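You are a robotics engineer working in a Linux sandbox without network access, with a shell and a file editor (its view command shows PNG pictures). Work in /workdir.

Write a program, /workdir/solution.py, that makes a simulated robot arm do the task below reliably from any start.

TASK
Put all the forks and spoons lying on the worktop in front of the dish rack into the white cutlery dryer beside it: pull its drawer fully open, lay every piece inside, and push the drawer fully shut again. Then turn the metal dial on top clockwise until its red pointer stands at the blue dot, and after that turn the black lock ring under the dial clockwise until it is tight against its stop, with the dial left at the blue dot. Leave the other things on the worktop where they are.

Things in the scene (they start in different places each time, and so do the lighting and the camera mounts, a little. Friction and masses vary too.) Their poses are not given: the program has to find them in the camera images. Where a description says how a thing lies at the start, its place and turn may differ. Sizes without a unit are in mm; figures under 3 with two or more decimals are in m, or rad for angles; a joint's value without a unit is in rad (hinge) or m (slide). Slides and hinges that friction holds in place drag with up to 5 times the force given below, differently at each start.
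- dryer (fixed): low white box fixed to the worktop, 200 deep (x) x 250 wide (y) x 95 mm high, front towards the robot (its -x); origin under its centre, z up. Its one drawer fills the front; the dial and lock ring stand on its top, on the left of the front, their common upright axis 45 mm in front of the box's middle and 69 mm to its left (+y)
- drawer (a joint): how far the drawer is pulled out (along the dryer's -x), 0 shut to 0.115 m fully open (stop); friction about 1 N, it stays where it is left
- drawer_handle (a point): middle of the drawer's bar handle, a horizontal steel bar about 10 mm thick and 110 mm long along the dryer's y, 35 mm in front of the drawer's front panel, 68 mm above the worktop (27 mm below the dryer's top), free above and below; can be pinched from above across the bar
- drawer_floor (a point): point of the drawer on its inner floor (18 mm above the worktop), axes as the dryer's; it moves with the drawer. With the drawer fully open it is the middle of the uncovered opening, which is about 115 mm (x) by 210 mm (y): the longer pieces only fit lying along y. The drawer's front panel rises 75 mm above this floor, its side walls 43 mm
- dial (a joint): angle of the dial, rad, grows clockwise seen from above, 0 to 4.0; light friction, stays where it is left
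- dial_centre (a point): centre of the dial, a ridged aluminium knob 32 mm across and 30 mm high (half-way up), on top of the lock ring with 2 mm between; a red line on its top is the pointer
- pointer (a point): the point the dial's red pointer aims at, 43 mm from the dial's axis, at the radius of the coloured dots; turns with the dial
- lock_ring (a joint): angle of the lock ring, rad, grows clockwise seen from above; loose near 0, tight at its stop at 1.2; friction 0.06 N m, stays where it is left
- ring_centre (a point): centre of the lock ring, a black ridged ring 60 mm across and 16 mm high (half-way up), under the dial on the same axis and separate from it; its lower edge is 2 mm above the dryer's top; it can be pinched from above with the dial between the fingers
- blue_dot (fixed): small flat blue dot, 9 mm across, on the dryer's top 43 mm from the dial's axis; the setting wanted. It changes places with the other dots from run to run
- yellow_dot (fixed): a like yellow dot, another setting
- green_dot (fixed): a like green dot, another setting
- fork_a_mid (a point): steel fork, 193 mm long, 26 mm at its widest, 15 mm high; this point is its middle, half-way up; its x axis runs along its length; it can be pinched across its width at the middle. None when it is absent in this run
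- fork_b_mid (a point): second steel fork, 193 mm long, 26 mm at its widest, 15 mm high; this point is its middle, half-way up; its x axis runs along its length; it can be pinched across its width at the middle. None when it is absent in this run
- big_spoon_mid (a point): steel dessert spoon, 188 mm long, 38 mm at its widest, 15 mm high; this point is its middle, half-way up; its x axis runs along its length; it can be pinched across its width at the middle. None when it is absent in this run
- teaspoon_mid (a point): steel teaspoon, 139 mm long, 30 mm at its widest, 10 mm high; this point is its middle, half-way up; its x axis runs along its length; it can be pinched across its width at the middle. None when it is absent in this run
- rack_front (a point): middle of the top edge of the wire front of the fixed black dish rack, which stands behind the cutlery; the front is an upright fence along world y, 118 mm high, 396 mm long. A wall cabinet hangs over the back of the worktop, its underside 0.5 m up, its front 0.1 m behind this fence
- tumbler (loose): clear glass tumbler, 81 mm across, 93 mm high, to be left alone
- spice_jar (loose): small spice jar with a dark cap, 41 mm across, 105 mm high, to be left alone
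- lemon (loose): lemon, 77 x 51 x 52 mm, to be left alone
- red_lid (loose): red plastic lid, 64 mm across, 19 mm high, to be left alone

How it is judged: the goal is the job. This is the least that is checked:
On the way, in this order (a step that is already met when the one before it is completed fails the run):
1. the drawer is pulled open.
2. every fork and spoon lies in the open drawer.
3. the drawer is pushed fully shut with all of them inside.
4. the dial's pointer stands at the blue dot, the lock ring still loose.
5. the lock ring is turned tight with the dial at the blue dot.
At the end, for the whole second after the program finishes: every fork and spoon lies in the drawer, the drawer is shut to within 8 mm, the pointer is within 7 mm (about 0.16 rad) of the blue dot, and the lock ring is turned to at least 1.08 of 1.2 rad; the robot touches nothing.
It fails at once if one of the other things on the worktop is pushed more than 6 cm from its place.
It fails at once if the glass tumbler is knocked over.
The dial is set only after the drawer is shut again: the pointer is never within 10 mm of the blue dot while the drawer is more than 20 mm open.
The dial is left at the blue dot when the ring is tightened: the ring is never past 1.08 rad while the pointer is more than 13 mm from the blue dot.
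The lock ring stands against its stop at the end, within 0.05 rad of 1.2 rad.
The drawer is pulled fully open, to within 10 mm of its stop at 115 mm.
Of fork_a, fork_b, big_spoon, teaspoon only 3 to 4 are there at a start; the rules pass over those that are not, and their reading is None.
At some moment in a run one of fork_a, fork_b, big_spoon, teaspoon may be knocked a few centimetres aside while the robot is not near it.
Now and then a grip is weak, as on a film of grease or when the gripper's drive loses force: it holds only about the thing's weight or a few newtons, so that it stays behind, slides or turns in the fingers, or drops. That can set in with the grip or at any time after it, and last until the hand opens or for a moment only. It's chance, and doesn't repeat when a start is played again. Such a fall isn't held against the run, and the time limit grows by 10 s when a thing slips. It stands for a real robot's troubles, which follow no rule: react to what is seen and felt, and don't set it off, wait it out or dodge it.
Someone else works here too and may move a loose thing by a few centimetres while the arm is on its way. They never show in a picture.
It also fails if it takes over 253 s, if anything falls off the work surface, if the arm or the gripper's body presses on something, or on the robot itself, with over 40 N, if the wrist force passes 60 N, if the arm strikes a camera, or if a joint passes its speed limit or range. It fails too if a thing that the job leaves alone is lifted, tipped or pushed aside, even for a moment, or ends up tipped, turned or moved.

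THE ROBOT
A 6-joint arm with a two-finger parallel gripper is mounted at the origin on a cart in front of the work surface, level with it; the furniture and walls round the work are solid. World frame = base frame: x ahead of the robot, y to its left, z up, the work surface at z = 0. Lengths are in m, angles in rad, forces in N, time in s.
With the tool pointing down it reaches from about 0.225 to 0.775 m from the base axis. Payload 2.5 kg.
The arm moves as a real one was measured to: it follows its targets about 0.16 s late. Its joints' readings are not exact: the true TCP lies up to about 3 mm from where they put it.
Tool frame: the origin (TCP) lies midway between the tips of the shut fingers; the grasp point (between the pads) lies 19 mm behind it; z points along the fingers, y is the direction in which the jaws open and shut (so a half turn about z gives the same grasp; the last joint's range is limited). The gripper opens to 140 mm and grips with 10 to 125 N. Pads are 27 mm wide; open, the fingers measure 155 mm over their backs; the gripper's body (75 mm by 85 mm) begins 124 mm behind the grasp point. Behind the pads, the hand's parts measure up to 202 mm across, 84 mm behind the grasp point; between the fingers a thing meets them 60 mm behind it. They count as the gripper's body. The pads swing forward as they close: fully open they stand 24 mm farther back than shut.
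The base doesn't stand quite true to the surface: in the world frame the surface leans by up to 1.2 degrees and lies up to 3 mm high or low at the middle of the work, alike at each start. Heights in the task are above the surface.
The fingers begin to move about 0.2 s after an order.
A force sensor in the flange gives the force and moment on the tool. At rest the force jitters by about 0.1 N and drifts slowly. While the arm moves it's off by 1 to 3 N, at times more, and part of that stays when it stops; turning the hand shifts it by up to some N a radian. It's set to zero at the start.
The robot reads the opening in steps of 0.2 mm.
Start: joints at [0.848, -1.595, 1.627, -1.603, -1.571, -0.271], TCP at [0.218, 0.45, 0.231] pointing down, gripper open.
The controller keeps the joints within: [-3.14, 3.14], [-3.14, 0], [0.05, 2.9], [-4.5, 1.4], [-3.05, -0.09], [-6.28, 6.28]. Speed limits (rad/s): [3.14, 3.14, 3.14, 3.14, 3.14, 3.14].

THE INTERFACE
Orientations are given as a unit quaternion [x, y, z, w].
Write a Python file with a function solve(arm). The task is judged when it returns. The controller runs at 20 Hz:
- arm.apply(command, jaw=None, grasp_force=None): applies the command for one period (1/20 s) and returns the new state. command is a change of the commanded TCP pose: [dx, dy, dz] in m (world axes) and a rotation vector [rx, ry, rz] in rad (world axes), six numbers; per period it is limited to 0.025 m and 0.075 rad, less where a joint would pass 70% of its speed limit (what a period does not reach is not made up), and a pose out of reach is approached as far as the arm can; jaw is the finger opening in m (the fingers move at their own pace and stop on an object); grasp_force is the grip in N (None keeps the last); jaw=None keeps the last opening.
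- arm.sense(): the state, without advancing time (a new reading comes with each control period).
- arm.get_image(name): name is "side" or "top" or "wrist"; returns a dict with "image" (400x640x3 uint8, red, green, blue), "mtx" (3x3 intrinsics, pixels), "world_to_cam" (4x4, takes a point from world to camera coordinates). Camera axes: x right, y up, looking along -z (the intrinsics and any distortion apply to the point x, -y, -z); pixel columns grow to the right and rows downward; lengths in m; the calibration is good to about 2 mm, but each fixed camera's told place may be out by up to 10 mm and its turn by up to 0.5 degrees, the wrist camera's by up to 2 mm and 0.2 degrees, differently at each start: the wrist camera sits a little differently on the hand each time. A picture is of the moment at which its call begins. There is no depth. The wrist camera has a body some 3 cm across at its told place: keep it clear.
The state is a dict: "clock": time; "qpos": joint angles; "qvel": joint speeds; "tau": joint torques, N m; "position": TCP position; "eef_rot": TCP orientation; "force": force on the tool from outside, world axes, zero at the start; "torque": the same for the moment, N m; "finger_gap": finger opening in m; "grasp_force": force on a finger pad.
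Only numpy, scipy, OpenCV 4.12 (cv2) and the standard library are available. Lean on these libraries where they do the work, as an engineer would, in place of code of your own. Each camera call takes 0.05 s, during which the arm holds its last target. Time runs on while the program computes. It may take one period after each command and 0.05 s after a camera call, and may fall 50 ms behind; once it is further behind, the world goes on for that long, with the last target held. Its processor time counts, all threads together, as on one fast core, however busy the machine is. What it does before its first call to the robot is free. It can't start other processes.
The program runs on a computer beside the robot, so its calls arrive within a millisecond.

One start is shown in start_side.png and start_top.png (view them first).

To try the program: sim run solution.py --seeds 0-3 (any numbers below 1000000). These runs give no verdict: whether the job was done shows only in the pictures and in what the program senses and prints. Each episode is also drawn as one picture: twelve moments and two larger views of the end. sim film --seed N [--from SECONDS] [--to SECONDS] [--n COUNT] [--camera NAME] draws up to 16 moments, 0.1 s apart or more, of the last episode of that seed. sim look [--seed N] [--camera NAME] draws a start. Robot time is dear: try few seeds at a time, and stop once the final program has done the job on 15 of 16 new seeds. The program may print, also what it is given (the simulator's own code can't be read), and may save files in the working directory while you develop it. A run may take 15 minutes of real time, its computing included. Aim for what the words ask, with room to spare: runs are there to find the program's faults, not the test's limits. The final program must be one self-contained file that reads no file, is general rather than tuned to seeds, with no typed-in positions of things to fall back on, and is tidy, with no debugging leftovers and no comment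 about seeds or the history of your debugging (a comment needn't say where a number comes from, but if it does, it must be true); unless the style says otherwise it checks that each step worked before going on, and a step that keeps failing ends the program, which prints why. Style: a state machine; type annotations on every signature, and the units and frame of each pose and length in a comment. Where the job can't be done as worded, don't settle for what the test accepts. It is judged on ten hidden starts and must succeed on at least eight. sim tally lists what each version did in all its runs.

```bash
cd /workdir; ls -la; sim --help; nproc; python3 -c "import cv2, scipy, numpy; print(cv2.__version__, scipy.__version__, numpy.__version__)"
```

View /workdir/start_side.png

View /workdir/start_top.png

```text
total 728
drwxr-xr-x  3 agent agent   4096 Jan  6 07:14 .
drwxr-xr-x 23 root  root    4096 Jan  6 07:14 ..
drwxr-xr-x  2 agent agent   4096 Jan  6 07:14 pics
-rw-r--r--  1 agent agent 378629 Jan  1  1970 start_side.png
-rw-r--r--  1 agent agent 350730 Jan  1  1970 start_top.png
usage: sim [-h] {run,look,film,tally} ...

positional arguments:
  {run,look,film,tally}

options:
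  -h, --help            show this help message and exit
4
4.12.0 1.16.1 2.3.5
```

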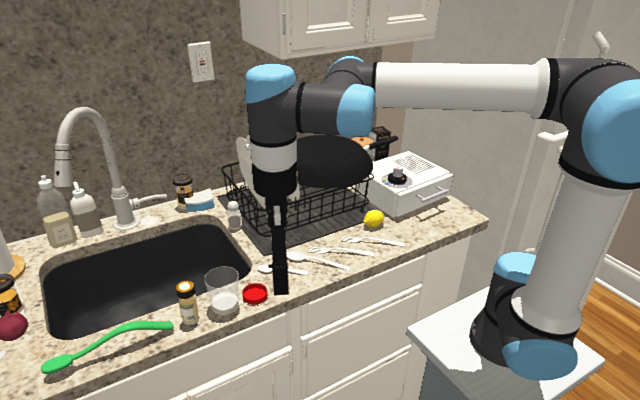

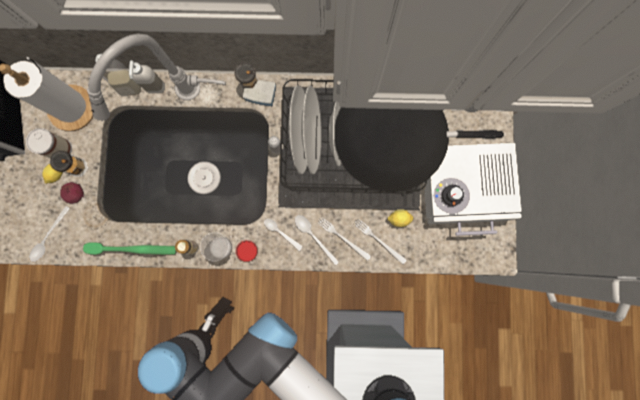

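```bash
cd /workdir; for c in run look film tally; do sim $c --help; done; ls pics; sim tally; for s in 1 2 3; do sim look --seed $s; done
```

```text
usage: sim run [-h] [--seeds SEEDS] [--film] program

positional arguments:
  program

options:
  -h, --help     show this help message and exit
  --seeds SEEDS
  --film
usage: sim look [-h] [--seed SEED] [--camera CAMERA]

options:
  -h, --help       show this help message and exit
  --seed SEED
  --camera CAMERA
usage: sim film [-h] [--seed SEED] [--from START] [--to STOP] [--n N]
                [--camera CAMERA]

options:
  -h, --help       show this help message and exit
  --seed SEED
  --from START
  --to STOP
  --n N
  --camera CAMERA
usage: sim tally [-h] [program]

positional arguments:
  program

options:
  -h, --help  show this help message and exit
no runs yet
picture: /workdir/pics/look_1.png
picture: /workdir/pics/look_2.png
picture: /workdir/pics/look_3.png
```

View /workdir/pics/look_1.png

View /workdir/pics/look_2.png

View /workdir/pics/look_3.png

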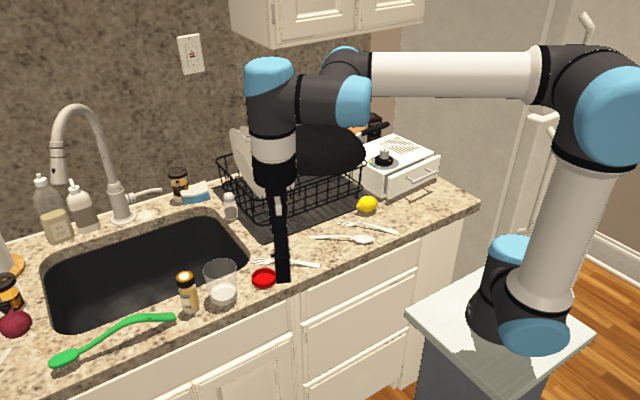

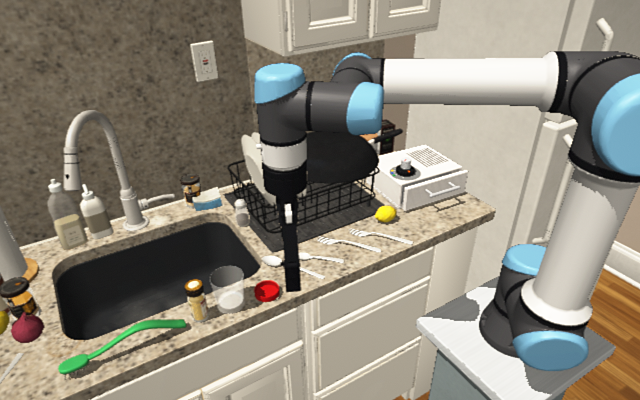

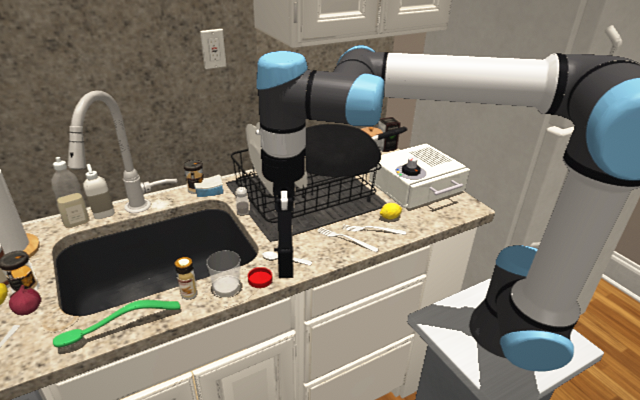

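```bash
cd /workdir; mkdir -p dev; cat > dev/p0.py <<'E'
import numpy as np, pickle, cv2
def solve(arm):
    np.set_printoptions(precision=4,suppress=True)
    s=arm.sense(); print(s)
    d={}
    for n in ("side","top","wrist"):
        d[n]=arm.get_image(n); print(n,{k:v for k,v in d[n].items() if k!='image'}); print(np.linalg.inv(d[n]['world_to_cam']))
        cv2.imwrite(f'/workdir/dev/{n}.png',d[n]['image'][...,::-1])
    pickle.dump((s,d),open('/workdir/dev/p0.pkl','wb'))
E
sim run dev/p0.py --seeds 0; ls dev; for s in 4 5 6 7 8 9; do sim look --seed $s --camera top; done
```

```text
seed 0: ran (1.45 s)
  peaks (forces smoothed over 0.04 s; joint_speed as a share of its limit): {'wrist_N': 0.02, 'joint_speed': 0.0}
  printed:
    {'clock': 0.0, 'qpos': array([ 0.8477, -1.5945,  1.6272, -1.6035, -1.5708, -0.2713]), 'qvel': array([ 0.0014, -0.0004, -0.002 , -0.0012, -0.0016, -0.0005]), 'tau': array([ -0.1851, -22.5102, -23.7121,  -2.6506,  -0.0277,   0.0035]), 'position': array([0.2183, 0.4498, 0.2312]), 'eef_rot': array([ 0.8475,  0.5308, -0.    ,  0.    ]), 'force': array([0., 0., 0.]), 'torque': array([-0.    , -0.0004,  0.0003]), 'grasp_force': 0.0, 'finger_gap': 0.139894}
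    side {'mtx': array([[461.2487,   0.    , 317.1278],
           [  0.    , 461.2487, 204.6822],
           [  0.    ,   0.    ,   1.    ]]), 'world_to_cam': array([[-0.5335, -0.8456, -0.0178,  0.428 ],
           [ 0.4512, -0.3024,  0.8396, -0.267 ],
           [-0.7154,  0.4399,  0.5429, -1.0701],
           [ 0.    ,  0.    ,  0.    ,  1.    ]])}
    [[-0.5335  0.4512 -0.7154 -0.4168]
     [-0.8456 -0.3024  0.4399  0.7519]
     [-0.0178  0.8396  0.5429  0.8127]
     [ 0.      0.      0.      1.    ]]
    top {'mtx': array([[471.0884,   0.    , 325.685 ],
           [  0.    , 471.0884, 202.0256],
           [  0.    ,   0.    ,   1.    ]]), 'world_to_cam': array([[-0.0002, -1.    , -0.0056,  0.1958],
           [ 0.9955, -0.0007,  0.0945, -0.5643],
           [-0.0945, -0.0056,  0.9955, -1.3612],
           [ 0.    ,  0.    ,  0.    ,  1.    ]])}
    [[-0.0002  0.9955 -0.0945  0.4331]
     [-1.     -0.0007 -0.0056  0.1878]
     [-0.0056  0.0945  0.9955  1.4095]
     [ 0.      0.      0.      1.    ]]
    wrist {'mtx': array([[377.1651,   0.    , 319.7047],
           [  0.    , 377.1651, 196.7073],
           [  0.    ,   0.    ,   1.    ]]), 'world_to_cam': array([[ 0.8998, -0.4364, -0.0001,  0.0129],
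           [ 0.4249,  0.876 , -0.2282, -0.4571],
           [ 0.0996,  0.2052,  0.9736, -0.5753],
           [ 0.    ,  0.    ,  0.    ,  1.    ]])}
    [[ 0.8998  0.4249  0.0996  0.2399]
     [-0.4364  0.876   0.2052  0.5241]
     [-0.0001 -0.2282  0.9736  0.4558]
     [ 0.      0.      0.      1.    ]]
1 run
p0.pkl
p0.py
side.png
top.png
wrist.png
picture: /workdir/pics/look_4.png
picture: /workdir/pics/look_5.png
picture: /workdir/pics/look_6.png
picture: /workdir/pics/look_7.png
picture: /workdir/pics/look_8.png
picture: /workdir/pics/look_9.png
```

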